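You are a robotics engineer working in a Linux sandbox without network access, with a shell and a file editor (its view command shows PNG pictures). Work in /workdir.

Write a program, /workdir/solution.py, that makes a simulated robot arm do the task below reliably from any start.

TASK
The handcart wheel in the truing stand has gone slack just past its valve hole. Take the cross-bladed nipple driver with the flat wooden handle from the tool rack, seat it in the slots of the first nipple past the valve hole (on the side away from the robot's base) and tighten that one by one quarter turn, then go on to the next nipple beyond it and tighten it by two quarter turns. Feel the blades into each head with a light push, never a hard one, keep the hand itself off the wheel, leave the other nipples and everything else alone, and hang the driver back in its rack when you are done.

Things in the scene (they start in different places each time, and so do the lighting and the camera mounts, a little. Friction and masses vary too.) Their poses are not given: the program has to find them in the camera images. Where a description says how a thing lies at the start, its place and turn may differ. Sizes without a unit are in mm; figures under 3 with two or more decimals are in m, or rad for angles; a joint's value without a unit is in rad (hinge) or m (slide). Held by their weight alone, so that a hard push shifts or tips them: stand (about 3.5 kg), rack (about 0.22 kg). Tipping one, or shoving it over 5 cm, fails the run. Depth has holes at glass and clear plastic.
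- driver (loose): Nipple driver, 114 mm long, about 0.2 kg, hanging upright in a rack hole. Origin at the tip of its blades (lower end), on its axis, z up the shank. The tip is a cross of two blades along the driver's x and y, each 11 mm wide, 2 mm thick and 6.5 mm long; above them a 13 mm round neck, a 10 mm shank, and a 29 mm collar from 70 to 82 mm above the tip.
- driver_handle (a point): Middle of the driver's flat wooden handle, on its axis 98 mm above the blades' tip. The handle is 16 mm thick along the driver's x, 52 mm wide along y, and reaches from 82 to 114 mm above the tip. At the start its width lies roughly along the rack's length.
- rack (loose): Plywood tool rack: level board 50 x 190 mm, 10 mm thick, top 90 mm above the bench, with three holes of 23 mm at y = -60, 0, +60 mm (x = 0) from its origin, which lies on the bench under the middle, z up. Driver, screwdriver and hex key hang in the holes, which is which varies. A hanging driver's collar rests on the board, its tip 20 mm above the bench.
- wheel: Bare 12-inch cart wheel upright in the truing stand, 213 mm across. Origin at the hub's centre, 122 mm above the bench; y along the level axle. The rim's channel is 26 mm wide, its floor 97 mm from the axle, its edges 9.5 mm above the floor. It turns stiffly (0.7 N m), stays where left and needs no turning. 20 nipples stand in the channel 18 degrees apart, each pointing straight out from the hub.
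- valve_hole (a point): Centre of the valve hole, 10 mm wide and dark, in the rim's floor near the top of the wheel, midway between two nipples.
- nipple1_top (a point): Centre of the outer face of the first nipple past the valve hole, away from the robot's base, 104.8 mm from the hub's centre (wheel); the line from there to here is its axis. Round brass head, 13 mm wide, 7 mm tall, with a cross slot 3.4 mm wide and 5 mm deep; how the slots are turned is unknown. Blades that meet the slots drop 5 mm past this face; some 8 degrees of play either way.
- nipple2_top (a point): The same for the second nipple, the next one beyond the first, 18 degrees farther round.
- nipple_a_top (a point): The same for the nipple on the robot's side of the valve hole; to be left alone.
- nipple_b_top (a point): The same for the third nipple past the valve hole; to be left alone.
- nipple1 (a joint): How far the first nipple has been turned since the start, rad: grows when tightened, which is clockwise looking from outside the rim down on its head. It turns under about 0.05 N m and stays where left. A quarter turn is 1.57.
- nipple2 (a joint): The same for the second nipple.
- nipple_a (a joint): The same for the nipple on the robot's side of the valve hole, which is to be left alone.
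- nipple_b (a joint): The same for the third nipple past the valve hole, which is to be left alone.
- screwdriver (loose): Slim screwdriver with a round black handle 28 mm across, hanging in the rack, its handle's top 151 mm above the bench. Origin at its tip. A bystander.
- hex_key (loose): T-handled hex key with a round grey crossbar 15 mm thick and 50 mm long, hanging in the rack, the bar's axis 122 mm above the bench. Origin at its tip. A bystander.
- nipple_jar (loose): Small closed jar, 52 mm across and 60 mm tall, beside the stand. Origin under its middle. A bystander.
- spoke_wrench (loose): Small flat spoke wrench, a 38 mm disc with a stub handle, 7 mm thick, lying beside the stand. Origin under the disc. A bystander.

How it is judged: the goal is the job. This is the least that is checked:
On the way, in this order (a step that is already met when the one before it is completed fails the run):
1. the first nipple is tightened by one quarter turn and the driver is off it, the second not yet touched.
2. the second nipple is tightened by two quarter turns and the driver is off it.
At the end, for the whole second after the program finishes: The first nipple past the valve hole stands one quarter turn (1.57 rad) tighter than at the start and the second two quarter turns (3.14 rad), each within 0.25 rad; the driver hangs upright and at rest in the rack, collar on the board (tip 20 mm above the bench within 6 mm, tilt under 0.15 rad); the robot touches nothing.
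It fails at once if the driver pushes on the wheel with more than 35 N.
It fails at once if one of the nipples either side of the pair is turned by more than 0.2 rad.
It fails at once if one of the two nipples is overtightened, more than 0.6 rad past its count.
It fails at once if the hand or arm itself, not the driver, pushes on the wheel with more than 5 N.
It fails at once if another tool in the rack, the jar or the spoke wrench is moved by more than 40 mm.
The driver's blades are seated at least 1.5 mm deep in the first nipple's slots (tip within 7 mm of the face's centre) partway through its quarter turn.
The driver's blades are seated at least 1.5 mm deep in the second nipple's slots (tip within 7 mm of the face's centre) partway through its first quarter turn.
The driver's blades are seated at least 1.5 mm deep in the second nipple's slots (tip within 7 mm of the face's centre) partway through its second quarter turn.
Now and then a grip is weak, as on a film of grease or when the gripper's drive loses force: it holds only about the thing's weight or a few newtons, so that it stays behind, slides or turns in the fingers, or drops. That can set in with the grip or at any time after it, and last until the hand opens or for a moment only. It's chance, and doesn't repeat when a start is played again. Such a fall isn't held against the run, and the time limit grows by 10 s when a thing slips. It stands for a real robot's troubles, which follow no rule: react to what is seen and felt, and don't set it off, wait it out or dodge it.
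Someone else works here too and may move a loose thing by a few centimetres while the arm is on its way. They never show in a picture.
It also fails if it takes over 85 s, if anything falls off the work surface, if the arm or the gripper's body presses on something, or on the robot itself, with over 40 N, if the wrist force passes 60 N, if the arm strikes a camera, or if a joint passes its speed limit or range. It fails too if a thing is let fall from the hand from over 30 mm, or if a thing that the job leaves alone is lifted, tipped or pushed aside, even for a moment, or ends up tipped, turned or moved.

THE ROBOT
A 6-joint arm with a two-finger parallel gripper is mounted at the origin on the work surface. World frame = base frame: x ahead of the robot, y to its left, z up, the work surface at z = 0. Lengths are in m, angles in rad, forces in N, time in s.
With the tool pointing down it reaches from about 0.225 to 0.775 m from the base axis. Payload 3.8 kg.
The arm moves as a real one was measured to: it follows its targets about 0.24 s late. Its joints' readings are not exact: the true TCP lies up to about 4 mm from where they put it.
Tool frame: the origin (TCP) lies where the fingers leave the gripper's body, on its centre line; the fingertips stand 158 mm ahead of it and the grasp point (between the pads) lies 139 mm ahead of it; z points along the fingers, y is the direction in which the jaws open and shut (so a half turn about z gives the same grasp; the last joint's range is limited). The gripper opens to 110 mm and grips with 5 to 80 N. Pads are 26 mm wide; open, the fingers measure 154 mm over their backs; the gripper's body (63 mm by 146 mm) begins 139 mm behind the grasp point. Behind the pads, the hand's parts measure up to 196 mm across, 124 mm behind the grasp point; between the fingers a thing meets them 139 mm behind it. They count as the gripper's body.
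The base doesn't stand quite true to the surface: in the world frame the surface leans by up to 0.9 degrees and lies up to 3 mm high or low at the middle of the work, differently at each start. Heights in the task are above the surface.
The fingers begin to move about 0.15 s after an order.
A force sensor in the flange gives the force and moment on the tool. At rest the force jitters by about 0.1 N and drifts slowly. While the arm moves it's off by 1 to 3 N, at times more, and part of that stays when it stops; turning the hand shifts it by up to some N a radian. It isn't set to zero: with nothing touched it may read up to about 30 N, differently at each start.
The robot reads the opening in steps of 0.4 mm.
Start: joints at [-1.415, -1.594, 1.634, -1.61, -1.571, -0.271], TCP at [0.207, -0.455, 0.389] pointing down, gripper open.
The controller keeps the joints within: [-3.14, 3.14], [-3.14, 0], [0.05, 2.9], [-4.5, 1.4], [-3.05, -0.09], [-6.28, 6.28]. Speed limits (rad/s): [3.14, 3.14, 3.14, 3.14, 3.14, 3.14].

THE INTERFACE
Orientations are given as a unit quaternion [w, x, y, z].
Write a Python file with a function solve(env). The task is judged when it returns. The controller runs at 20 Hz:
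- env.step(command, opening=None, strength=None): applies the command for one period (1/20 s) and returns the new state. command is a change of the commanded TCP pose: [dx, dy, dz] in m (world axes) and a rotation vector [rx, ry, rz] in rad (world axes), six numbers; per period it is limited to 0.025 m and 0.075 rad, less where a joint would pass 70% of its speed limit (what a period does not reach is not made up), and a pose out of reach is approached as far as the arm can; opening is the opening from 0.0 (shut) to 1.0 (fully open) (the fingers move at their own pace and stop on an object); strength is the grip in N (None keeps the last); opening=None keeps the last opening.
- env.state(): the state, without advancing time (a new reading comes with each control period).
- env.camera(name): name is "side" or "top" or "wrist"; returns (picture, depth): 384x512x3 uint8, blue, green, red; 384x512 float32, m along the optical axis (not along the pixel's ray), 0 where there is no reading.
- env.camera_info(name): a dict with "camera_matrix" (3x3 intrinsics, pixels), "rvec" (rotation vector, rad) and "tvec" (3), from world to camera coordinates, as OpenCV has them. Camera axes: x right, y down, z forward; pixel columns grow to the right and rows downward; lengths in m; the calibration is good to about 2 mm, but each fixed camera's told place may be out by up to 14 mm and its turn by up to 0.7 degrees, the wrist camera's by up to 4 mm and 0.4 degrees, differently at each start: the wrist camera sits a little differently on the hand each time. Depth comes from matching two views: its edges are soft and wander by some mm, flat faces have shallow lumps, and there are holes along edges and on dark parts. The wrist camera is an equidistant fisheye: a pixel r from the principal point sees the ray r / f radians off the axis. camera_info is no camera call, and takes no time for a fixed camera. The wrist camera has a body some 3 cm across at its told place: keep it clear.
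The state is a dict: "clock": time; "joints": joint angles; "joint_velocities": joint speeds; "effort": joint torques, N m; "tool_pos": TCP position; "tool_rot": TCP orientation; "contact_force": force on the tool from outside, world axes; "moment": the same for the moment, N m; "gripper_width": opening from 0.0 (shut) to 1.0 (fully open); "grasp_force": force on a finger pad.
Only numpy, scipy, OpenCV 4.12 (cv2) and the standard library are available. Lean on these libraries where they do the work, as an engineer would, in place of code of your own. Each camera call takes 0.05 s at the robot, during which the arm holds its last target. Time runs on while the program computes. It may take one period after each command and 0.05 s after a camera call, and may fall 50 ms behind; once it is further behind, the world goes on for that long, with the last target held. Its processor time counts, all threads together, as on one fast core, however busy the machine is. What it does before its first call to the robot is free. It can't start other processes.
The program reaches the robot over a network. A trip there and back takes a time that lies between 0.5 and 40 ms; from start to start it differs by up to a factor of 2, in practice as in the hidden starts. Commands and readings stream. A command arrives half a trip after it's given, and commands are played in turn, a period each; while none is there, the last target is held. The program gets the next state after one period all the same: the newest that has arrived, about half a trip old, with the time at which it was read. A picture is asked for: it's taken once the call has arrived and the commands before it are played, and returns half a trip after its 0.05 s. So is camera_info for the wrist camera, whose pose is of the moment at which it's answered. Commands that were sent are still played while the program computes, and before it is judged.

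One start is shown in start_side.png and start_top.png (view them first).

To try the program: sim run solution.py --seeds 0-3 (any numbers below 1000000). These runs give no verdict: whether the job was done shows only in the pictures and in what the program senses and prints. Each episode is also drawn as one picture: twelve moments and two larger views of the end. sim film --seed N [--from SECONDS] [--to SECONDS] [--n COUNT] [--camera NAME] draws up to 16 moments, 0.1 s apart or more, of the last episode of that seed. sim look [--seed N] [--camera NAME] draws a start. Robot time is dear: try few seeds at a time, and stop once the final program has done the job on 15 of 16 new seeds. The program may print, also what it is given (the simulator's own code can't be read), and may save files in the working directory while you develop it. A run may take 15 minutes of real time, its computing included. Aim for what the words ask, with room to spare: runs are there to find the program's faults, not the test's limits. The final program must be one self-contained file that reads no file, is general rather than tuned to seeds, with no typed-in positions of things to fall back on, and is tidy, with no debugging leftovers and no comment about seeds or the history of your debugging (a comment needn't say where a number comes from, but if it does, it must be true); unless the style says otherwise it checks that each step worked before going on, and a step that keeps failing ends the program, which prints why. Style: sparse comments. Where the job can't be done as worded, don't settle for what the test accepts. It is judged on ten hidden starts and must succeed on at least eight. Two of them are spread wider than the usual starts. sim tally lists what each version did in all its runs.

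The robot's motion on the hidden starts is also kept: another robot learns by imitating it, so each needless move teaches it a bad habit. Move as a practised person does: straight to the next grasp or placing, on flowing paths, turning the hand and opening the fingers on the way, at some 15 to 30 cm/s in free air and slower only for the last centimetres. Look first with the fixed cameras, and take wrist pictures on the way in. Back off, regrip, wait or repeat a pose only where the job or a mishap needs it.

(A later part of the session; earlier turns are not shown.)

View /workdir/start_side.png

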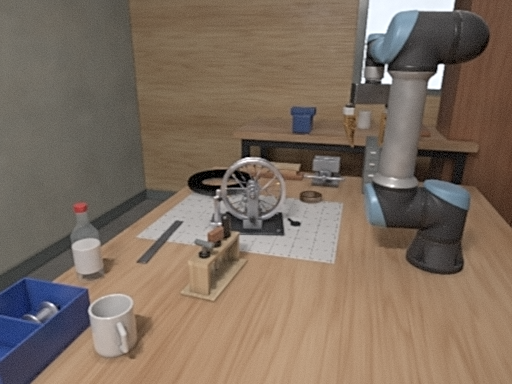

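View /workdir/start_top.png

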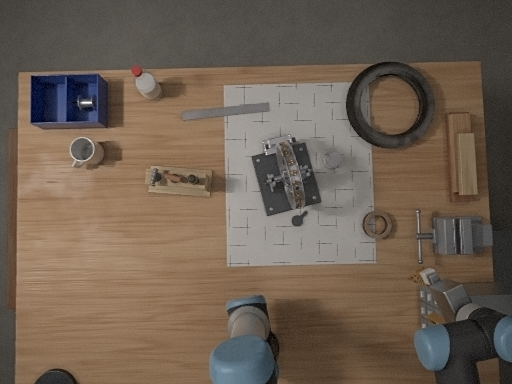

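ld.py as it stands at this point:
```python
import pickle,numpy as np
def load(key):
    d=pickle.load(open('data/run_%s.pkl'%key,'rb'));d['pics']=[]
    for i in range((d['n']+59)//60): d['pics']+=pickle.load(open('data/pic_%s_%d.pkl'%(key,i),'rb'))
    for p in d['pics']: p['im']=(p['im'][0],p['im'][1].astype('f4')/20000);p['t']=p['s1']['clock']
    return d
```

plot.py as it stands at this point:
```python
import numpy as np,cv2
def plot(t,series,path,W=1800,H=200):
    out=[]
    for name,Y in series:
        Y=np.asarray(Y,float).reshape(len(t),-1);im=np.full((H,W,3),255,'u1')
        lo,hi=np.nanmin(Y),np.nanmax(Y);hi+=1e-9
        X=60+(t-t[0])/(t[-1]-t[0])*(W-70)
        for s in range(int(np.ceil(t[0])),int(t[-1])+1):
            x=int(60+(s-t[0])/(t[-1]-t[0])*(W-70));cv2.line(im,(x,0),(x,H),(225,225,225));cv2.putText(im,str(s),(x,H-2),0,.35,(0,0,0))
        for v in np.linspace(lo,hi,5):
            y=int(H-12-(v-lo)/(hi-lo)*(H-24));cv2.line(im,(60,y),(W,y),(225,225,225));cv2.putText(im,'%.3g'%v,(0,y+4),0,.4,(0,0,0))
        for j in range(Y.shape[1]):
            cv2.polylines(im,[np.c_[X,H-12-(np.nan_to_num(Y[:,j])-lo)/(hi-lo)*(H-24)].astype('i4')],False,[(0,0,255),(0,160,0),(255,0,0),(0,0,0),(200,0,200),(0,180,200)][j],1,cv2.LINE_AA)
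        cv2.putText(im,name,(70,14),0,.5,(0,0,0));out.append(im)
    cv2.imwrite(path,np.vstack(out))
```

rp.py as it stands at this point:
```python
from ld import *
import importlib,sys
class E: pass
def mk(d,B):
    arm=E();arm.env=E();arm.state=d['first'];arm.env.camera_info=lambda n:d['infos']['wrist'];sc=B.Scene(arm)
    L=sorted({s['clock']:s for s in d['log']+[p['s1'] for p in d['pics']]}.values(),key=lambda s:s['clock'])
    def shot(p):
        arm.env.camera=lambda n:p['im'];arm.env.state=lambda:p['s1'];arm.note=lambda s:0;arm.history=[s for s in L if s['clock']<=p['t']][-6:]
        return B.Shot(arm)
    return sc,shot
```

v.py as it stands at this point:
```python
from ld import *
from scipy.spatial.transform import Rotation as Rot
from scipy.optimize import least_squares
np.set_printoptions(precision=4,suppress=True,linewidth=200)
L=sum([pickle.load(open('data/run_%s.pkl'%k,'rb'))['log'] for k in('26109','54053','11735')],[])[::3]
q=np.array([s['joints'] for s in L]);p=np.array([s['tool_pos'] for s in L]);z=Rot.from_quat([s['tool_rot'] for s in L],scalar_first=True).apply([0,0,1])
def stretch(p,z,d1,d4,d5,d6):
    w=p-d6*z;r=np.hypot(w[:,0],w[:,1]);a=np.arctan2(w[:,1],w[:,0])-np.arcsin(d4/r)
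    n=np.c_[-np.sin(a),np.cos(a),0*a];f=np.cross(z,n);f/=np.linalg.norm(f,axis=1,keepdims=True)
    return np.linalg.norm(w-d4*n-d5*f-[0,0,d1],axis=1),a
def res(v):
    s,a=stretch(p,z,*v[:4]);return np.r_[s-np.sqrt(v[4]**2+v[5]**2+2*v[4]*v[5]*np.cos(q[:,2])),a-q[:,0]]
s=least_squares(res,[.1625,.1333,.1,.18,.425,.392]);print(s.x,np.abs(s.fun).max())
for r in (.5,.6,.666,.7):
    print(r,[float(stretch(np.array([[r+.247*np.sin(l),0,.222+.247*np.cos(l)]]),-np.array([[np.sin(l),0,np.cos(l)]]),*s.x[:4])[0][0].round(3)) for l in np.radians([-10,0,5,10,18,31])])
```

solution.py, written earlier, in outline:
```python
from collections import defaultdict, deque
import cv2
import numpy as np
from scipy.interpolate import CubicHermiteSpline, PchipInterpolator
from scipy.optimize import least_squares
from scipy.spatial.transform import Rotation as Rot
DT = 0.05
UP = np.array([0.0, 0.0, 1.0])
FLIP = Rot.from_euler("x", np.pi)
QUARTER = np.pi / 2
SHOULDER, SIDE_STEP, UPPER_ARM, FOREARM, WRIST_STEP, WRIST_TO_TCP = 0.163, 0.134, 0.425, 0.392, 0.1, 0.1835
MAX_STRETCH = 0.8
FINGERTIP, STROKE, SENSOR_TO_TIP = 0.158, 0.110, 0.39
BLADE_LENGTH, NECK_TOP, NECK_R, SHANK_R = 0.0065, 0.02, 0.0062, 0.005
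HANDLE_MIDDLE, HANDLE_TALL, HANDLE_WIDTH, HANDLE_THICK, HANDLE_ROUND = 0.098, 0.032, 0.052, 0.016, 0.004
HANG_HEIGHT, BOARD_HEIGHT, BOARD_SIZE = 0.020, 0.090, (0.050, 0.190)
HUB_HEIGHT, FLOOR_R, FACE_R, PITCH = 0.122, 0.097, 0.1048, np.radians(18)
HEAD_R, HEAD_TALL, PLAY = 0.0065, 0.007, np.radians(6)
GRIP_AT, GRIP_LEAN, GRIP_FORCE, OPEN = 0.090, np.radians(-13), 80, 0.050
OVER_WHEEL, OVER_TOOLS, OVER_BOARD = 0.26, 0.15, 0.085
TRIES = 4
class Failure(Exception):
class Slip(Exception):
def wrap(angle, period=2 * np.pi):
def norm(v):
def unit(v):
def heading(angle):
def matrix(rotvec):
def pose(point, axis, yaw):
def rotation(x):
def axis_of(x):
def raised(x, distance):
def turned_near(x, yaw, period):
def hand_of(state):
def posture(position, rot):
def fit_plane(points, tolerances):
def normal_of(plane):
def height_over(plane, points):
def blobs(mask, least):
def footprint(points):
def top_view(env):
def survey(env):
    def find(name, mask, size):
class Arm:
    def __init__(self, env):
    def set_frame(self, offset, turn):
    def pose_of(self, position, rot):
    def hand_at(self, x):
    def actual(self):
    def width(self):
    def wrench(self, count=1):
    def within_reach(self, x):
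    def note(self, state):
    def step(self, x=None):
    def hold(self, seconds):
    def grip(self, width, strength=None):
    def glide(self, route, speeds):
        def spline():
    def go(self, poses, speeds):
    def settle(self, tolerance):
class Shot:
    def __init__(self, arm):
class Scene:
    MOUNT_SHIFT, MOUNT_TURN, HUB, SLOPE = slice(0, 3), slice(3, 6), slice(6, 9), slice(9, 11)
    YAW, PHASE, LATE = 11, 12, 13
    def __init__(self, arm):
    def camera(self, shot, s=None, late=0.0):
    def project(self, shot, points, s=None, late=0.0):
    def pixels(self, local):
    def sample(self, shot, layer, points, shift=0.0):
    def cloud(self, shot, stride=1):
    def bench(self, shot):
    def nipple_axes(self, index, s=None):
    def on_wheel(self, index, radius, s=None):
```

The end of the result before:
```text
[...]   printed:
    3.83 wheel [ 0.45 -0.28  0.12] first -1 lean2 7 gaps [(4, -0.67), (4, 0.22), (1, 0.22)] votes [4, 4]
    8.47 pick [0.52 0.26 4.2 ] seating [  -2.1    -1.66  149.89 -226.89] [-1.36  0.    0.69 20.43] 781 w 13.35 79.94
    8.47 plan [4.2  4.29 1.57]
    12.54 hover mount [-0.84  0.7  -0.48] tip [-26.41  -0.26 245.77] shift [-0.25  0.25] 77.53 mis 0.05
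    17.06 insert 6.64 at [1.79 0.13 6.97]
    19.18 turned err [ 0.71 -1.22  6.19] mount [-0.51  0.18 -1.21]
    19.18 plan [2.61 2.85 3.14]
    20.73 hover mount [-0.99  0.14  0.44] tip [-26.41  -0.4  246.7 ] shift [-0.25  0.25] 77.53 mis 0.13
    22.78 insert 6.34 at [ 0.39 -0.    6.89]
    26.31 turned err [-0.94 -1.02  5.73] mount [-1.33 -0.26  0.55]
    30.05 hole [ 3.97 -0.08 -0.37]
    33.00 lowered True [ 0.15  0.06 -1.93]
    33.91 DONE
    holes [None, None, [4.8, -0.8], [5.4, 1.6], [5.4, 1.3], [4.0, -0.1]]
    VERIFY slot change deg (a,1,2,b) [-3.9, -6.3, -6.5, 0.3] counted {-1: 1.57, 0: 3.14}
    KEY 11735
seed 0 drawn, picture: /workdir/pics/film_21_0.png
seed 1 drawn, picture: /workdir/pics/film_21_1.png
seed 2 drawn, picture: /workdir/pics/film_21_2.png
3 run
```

```bash
cd /workdir; cat > sp.py <<'E'
import sys,numpy as np
from ld import *;from plot import plot
from scipy.spatial.transform import Rotation as Rot
d=pickle.load(open('data/run_%s.pkl'%sys.argv[1],'rb'));L=d['log']
if len(sys.argv)>2: L=[s for s in L if float(sys.argv[2])<s['clock']<float(sys.argv[3])]
g=lambda k:np.array([s[k] for s in L]);t=g('clock');R=Rot.from_quat(g('tool_rot'),scalar_first=True);p=g('tool_pos')+R.apply([-.022,0,.246])
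v=np.linalg.norm(np.diff(p,axis=0),axis=1)/np.diff(t);F=g('contact_force')
D=[x for x in d['dbg'] if t[0]<x[0]<t[-1]];S=np.array([x[1] for x in D]);S=(S-np.median(S,0))*[1e3,1e3,1e3,100];S=np.array([np.interp(t,[x[0] for x in D],S[:,j]) for j in range(4)]).T
plot(t,[('tip',p),('speed',np.r_[0,v]),('joints',g('joints')),('Fz',F[:,2]-F[0,2]),('w, gf',np.c_[g('gripper_width')*110,g('grasp_force')]),('seating',S.clip(-10,10))],'pics/a.png',H=200)
E
python3 sp.py 11735
cat > v.py <<'E'
from rp import *;import solution as B,cv2
np.set_printoptions(precision=2,suppress=True,linewidth=200)
rows=[]
for key,t0,t1,near,m in (('26109',22.5,24,(.665,.265),[-.97,1.39,.2,.2,.2,.5]),('54053',42.4,44,(.485,.235),[-.8,-3.06,-.18,.22,.1,.3]),('11735',28.9,30.1,(.52,.26),[-1.2,-.1,.3,.12,-.16,.2])):
    d=load(key);sc,shot=mk(d,B);sc.s[:6]=np.r_[np.array(m[:3])/1e3,np.radians(m[3:])];sc.s[13]=-.004;out=[]
    for p in [p for p in d['pics'] if t0<p['t']<t1][-5:]:
        s=shot(p);h=sc.find_hole(s,np.array(near));w=np.s_[110:210,235:315]
        im=cv2.resize(p['im'][0][w],None,fx=2.5,fy=2.5,interpolation=cv2.INTER_CUBIC);z=p['im'][1][w];z=cv2.resize(cv2.applyColorMap(np.clip((z-.28)/.25*255,0,255).astype('u1'),cv2.COLORMAP_TURBO),None,fx=2.5,fy=2.5,interpolation=cv2.INTER_NEAREST)
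        if h is not None:
            for a in np.arange(0,6.28,.4):
                uv=tuple(((sc.project(s,h+[0,0,.07]+.0115*B.heading(a))-[235,110]+.5)*2.5).astype(int));cv2.circle(im,uv,1,(0,0,255),-1);cv2.circle(z,uv,1,(255,255,255),-1)
        out.append(np.hstack([im,z]));print(key,p['t'],h*1e3 if h is not None else h)
    rows.append(np.hstack(out))
cv2.imwrite('pics/b.png',np.vstack(rows))
E
python3 v.py
```

View /workdir/pics/a.png

View /workdir/pics/b.png

```text
26109 22.7167 [668.29 262.06  25.15]
26109 22.925 [668.18 260.51  26.11]
26109 23.1417 [668.44 261.92  25.25]
26109 23.35 [667.62 261.9   26.49]
26109 23.5583 [667.92 260.47  26.57]
54053 42.65 [488.45 233.17  18.23]
54053 42.8667 [489.13 232.34  18.52]
54053 43.075 [489.41 231.    19.43]
54053 43.2833 [489.19 232.23  19.8 ]
54053 43.5 [488.88 233.62  19.02]
11735 29.0583 None
11735 29.2667 [523.35 255.15  24.91]
11735 29.475 [523.99 257.47  24.9 ]
11735 29.6917 [524.12 257.19  23.74]
11735 29.9 [522.61 255.67  24.87]
```

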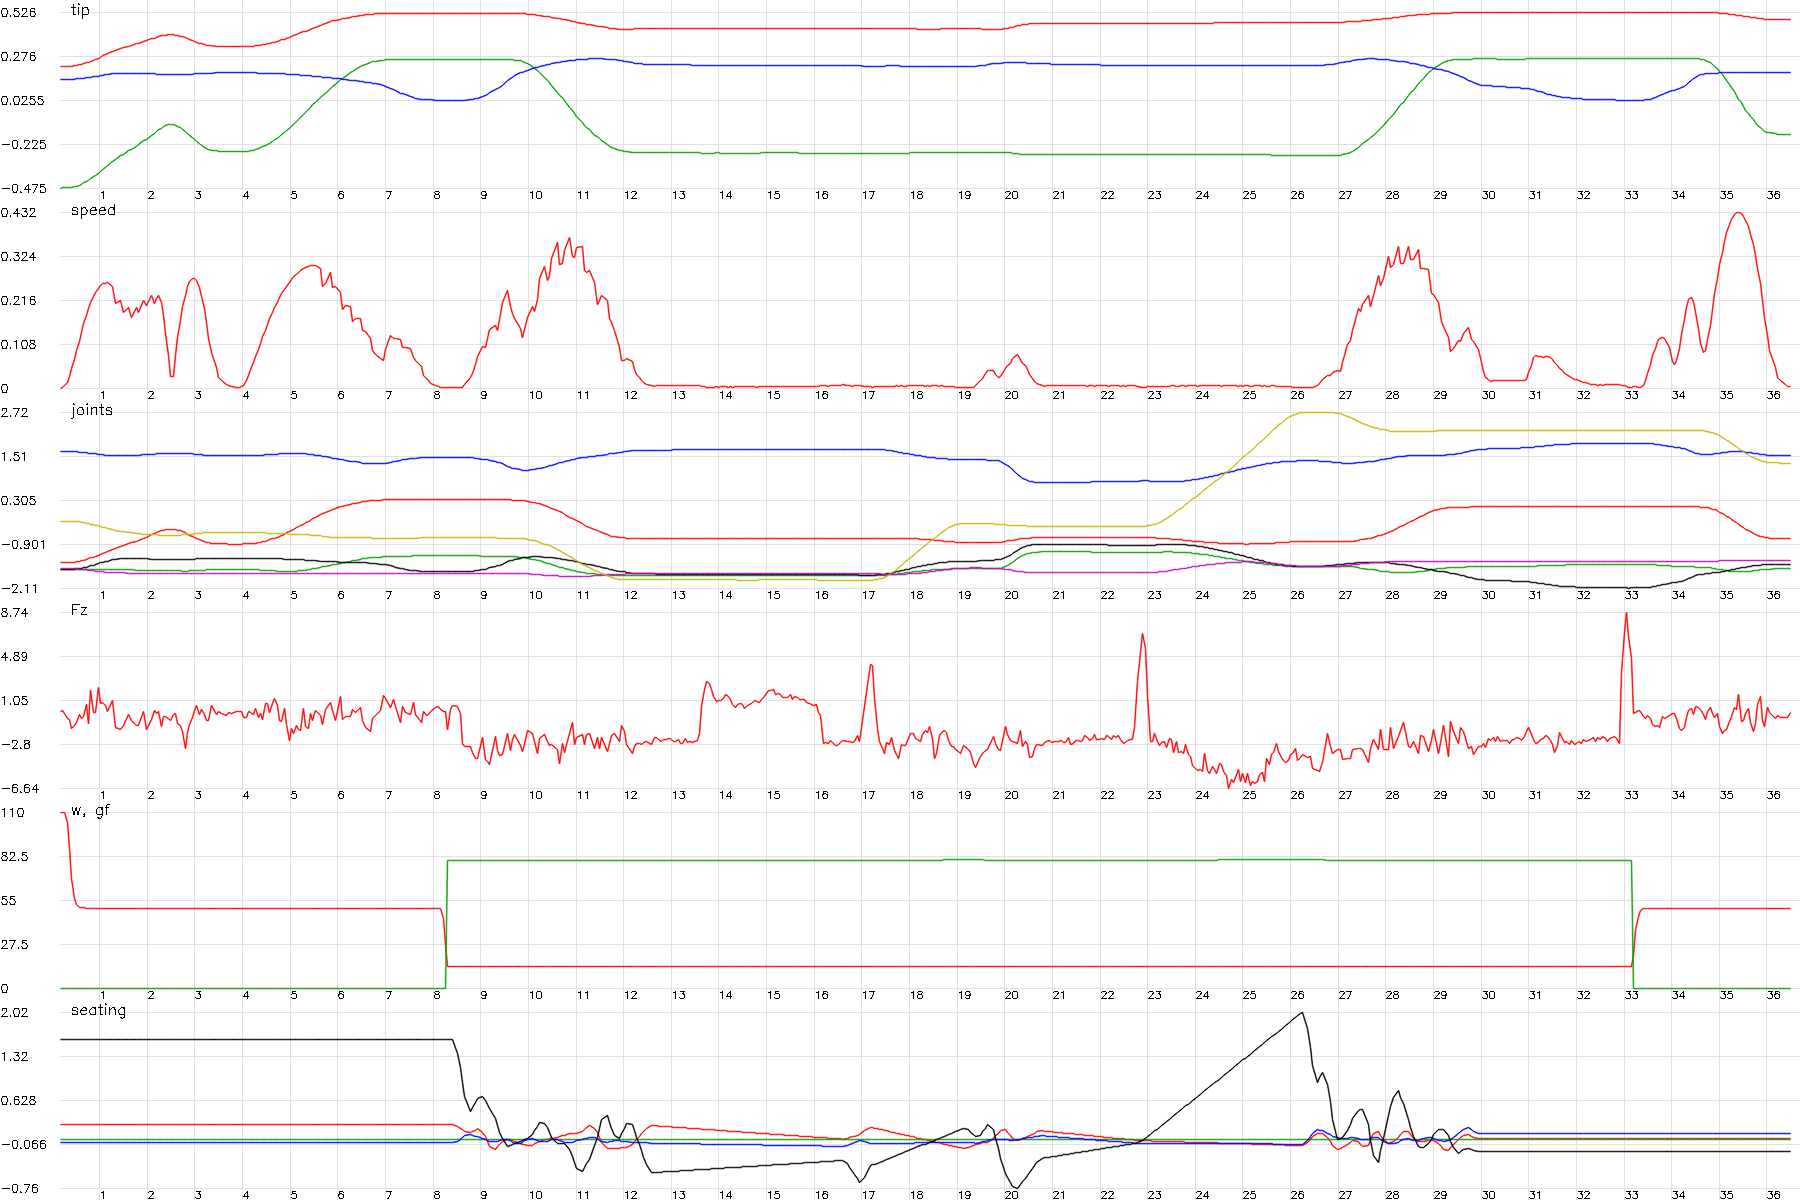

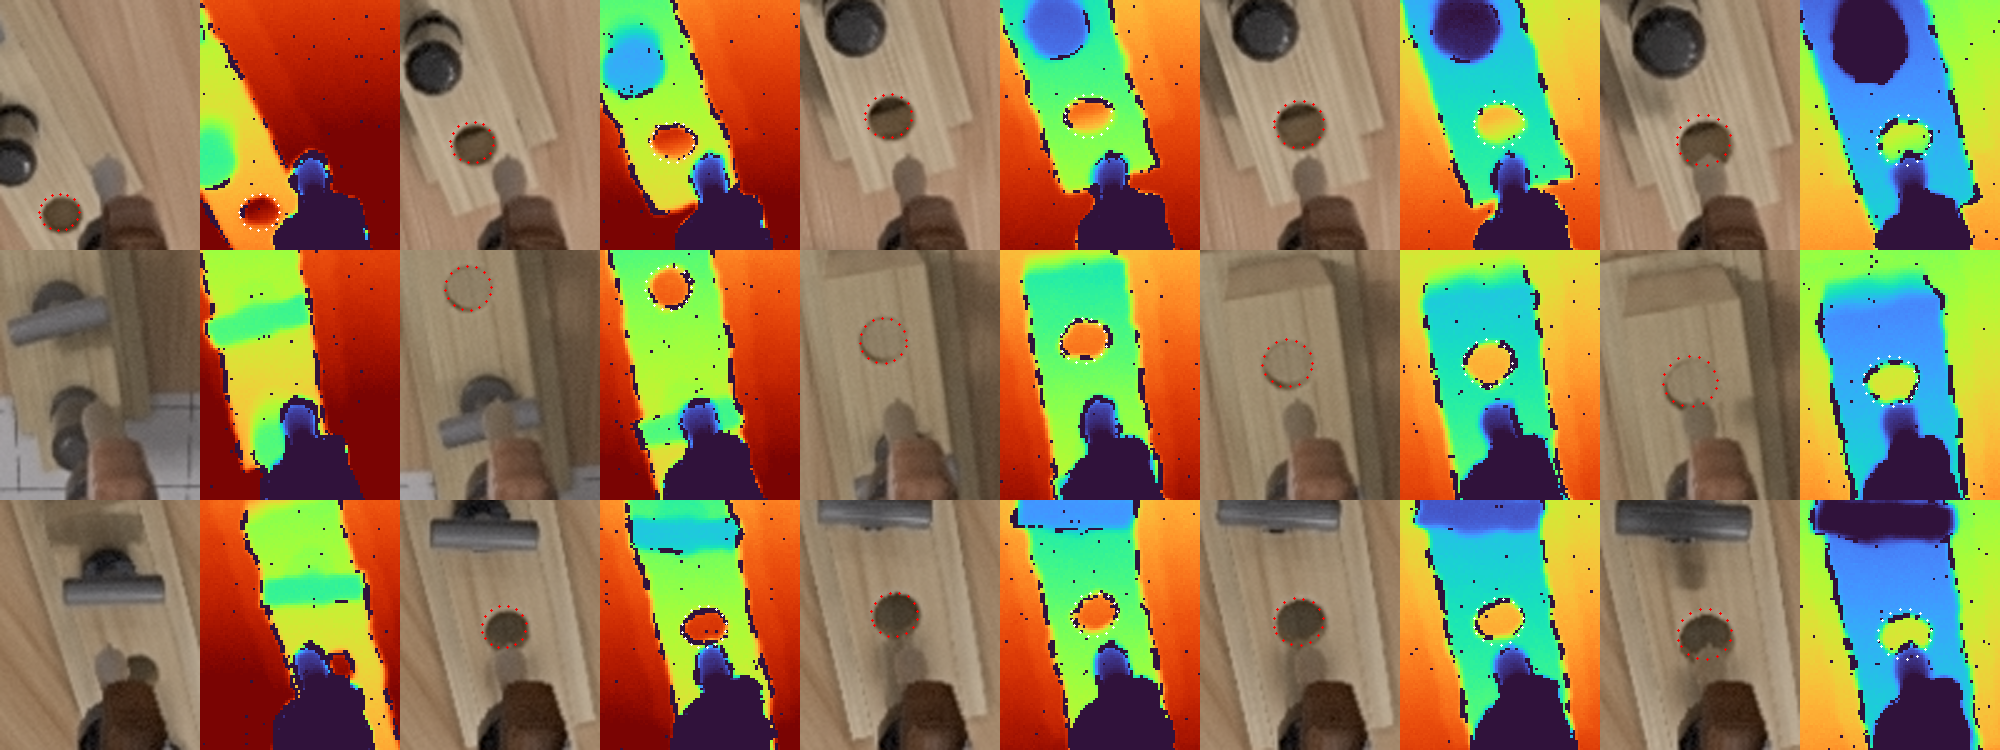

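```bash
cd /workdir; cat > v.py <<'E'
from rp import *;import solution as B,cv2
np.set_printoptions(precision=2,suppress=True,linewidth=200)
out=[]
for key,tp,near,w,m in (('26109',6.19,(.665,.265),(.478,-.092,-.12),[-.97,1.39,.2,.2,.2,.5]),('54053',6.04,(.485,.235),(.599,-.178,-.19),[-.8,-3.06,-.18,.22,.1,.3]),('11735',8.47,(.52,.26),(.459,-.289,-.456),[-1.2,-.1,.3,.12,-.16,.2])):
    d=load(key);sc,shot=mk(d,B);print(key)
    for p in d['pics'][1:]:
        if p['t']>3.1: break
        s=shot(p);n=sc.watch_wheel(s,(np.array(w[:2]),w[2]));print(round(p['t'],2),n,[int(np.degrees(sc.view_angle(s,i))) for i in (-2,-1,0,1)],[sc.in_view(s,i) for i in (-1.5,-1,0,1)],sc.s[:3]*1e3)
        if key=='11735':out.append(p['im'][0][40:260,120:400])
    sc.s[:6]=np.r_[np.array(m[:3])/1e3,np.radians(m[3:])];sc.s[13]=-.004
    Y=[]
    for p in d['pics'][1:]:
        if p['t']>tp-.3: break
        z=p['im'][1];P=(sc.rays*z[...,None])[z>0]@(sc.mount_rot@B.matrix(sc.s[3:6])).T+sc.mount+sc.s[:3]
        P=P[(P[:,2]>.11)&(P[:,2]<.15)&(np.abs(P[:,0]+.012)<.006)&(np.abs(P[:,1])>.015)&(np.abs(P[:,1])<.05)]
        Y.append((np.median(P[P[:,1]>0,1])+np.median(P[P[:,1]<0,1]))/2*1e3)
    print('finger centre',np.array(Y))
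    for p in d['pics'][1:]:
        s=shot(p)
        if tp-1.3<p['t']<tp-.2:
            h=sc.find_handle(s,np.array(near));print('handle',h[:3]*1e3)
        if tp+.5<p['t']<tp+2:
            h=sc.find_hole(s,np.array(near));h is None or print('hole',h*1e3)
cv2.imwrite('pics/b.png',np.hstack(out))
E
python3 v.py
```

View /workdir/pics/b.png

```text
26109
2.02 0 [45, 27, 24, 39] [True, True, False, False] [0. 0. 0.]
2.19 0 [47, 25, 13, 31] [True, True, False, False] [0. 0. 0.]
2.35 0 [43, 19, 8, 32] [True, True, False, False] [0. 0. 0.]
2.52 0 [46, 22, 4, 28] [True, True, True, False] [0. 0. 0.]
2.67 3 [44, 21, 12, 33] [True, True, True, True] [ 0.05 -0.11  0.01]
2.83 3 [47, 27, 19, 34] [True, True, True, True] [-0.94  0.37 -0.22]
3.0 3 [51, 34, 26, 38] [False, True, True, True] [-1.45  1.3  -0.33]
finger centre [1.1  0.95 0.97 1.09 0.84 1.08 0.93 0.83 0.55 1.1  0.88 1.22 1.07 0.96 0.96 0.99 1.01 1.06 1.2 ]
handle [666.19 262.17  26.85]
handle [666.18 262.51  26.91]
handle [665.99 262.77  26.24]
handle [666.   262.17  26.65]
hole [666.52 266.59  27.58]
hole [666.79 264.55  25.57]
hole [665.95 263.7   26.58]
hole [665.18 264.81  25.59]
54053
1.93 0 [48, 30, 23, 36] [True, True, False, False] [0. 0. 0.]
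2.09 0 [47, 25, 15, 32] [True, True, False, False] [0. 0. 0.]
2.26 0 [47, 24, 7, 28] [True, True, False, False] [0. 0. 0.]
2.42 0 [44, 20, 5, 30] [True, True, True, False] [0. 0. 0.]
2.58 3 [44, 21, 10, 32] [True, True, True, True] [ 0.03 -0.02  0.02]
2.74 3 [43, 23, 19, 37] [True, True, True, True] [-0.33  0.21 -0.06]
2.91 2 [42, 27, 27, 43] [True, True, True, False] [-0.2   0.86 -0.03]
finger centre [0.6  0.29 0.62 0.13 0.27 0.25 0.36 0.2  0.17 0.21 0.36 0.37 0.18 0.14 0.27 0.01 0.36 0.41]
handle [488.63 230.    19.32]
handle [488.51 229.84  19.52]
handle [488.87 229.54  20.14]
hole [489.05 234.92  18.76]
hole [489.14 231.19  19.85]
hole [488.75 231.07  19.45]
hole [488.46 233.36  18.38]
11735
1.23 0 [44, 28, 27, 43] [True, True, True, False] [0. 0. 0.]
1.39 0 [50, 28, 15, 29] [True, True, True, False] [0. 0. 0.]
1.56 0 [42, 18, 9, 33] [True, True, True, False] [0. 0. 0.]
1.72 0 [46, 23, 5, 28] [True, True, True, False] [0. 0. 0.]
1.88 0 [41, 20, 17, 38] [True, True, True, False] [0. 0. 0.]
2.04 3 [40, 24, 27, 44] [True, True, True, False] [-0.07 -0.25 -0.02]
finger centre [1.26 0.86 1.43 0.97 0.91 1.34 1.51 1.03 1.23 1.05 0.97 1.26 1.47 1.19 1.04 1.11 0.97 1.1  0.74 1.19 1.03]
handle [521.51 257.67  24.75]
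handle [521.28 257.73  23.8 ]
handle [521.57 258.22  23.91]
handle [521.73 258.27  24.18]
hole [523.47 261.96  25.75]
hole [523.39 259.49  24.08]
hole [522.84 259.18  24.44]
hole [522.49 260.    24.55]
```

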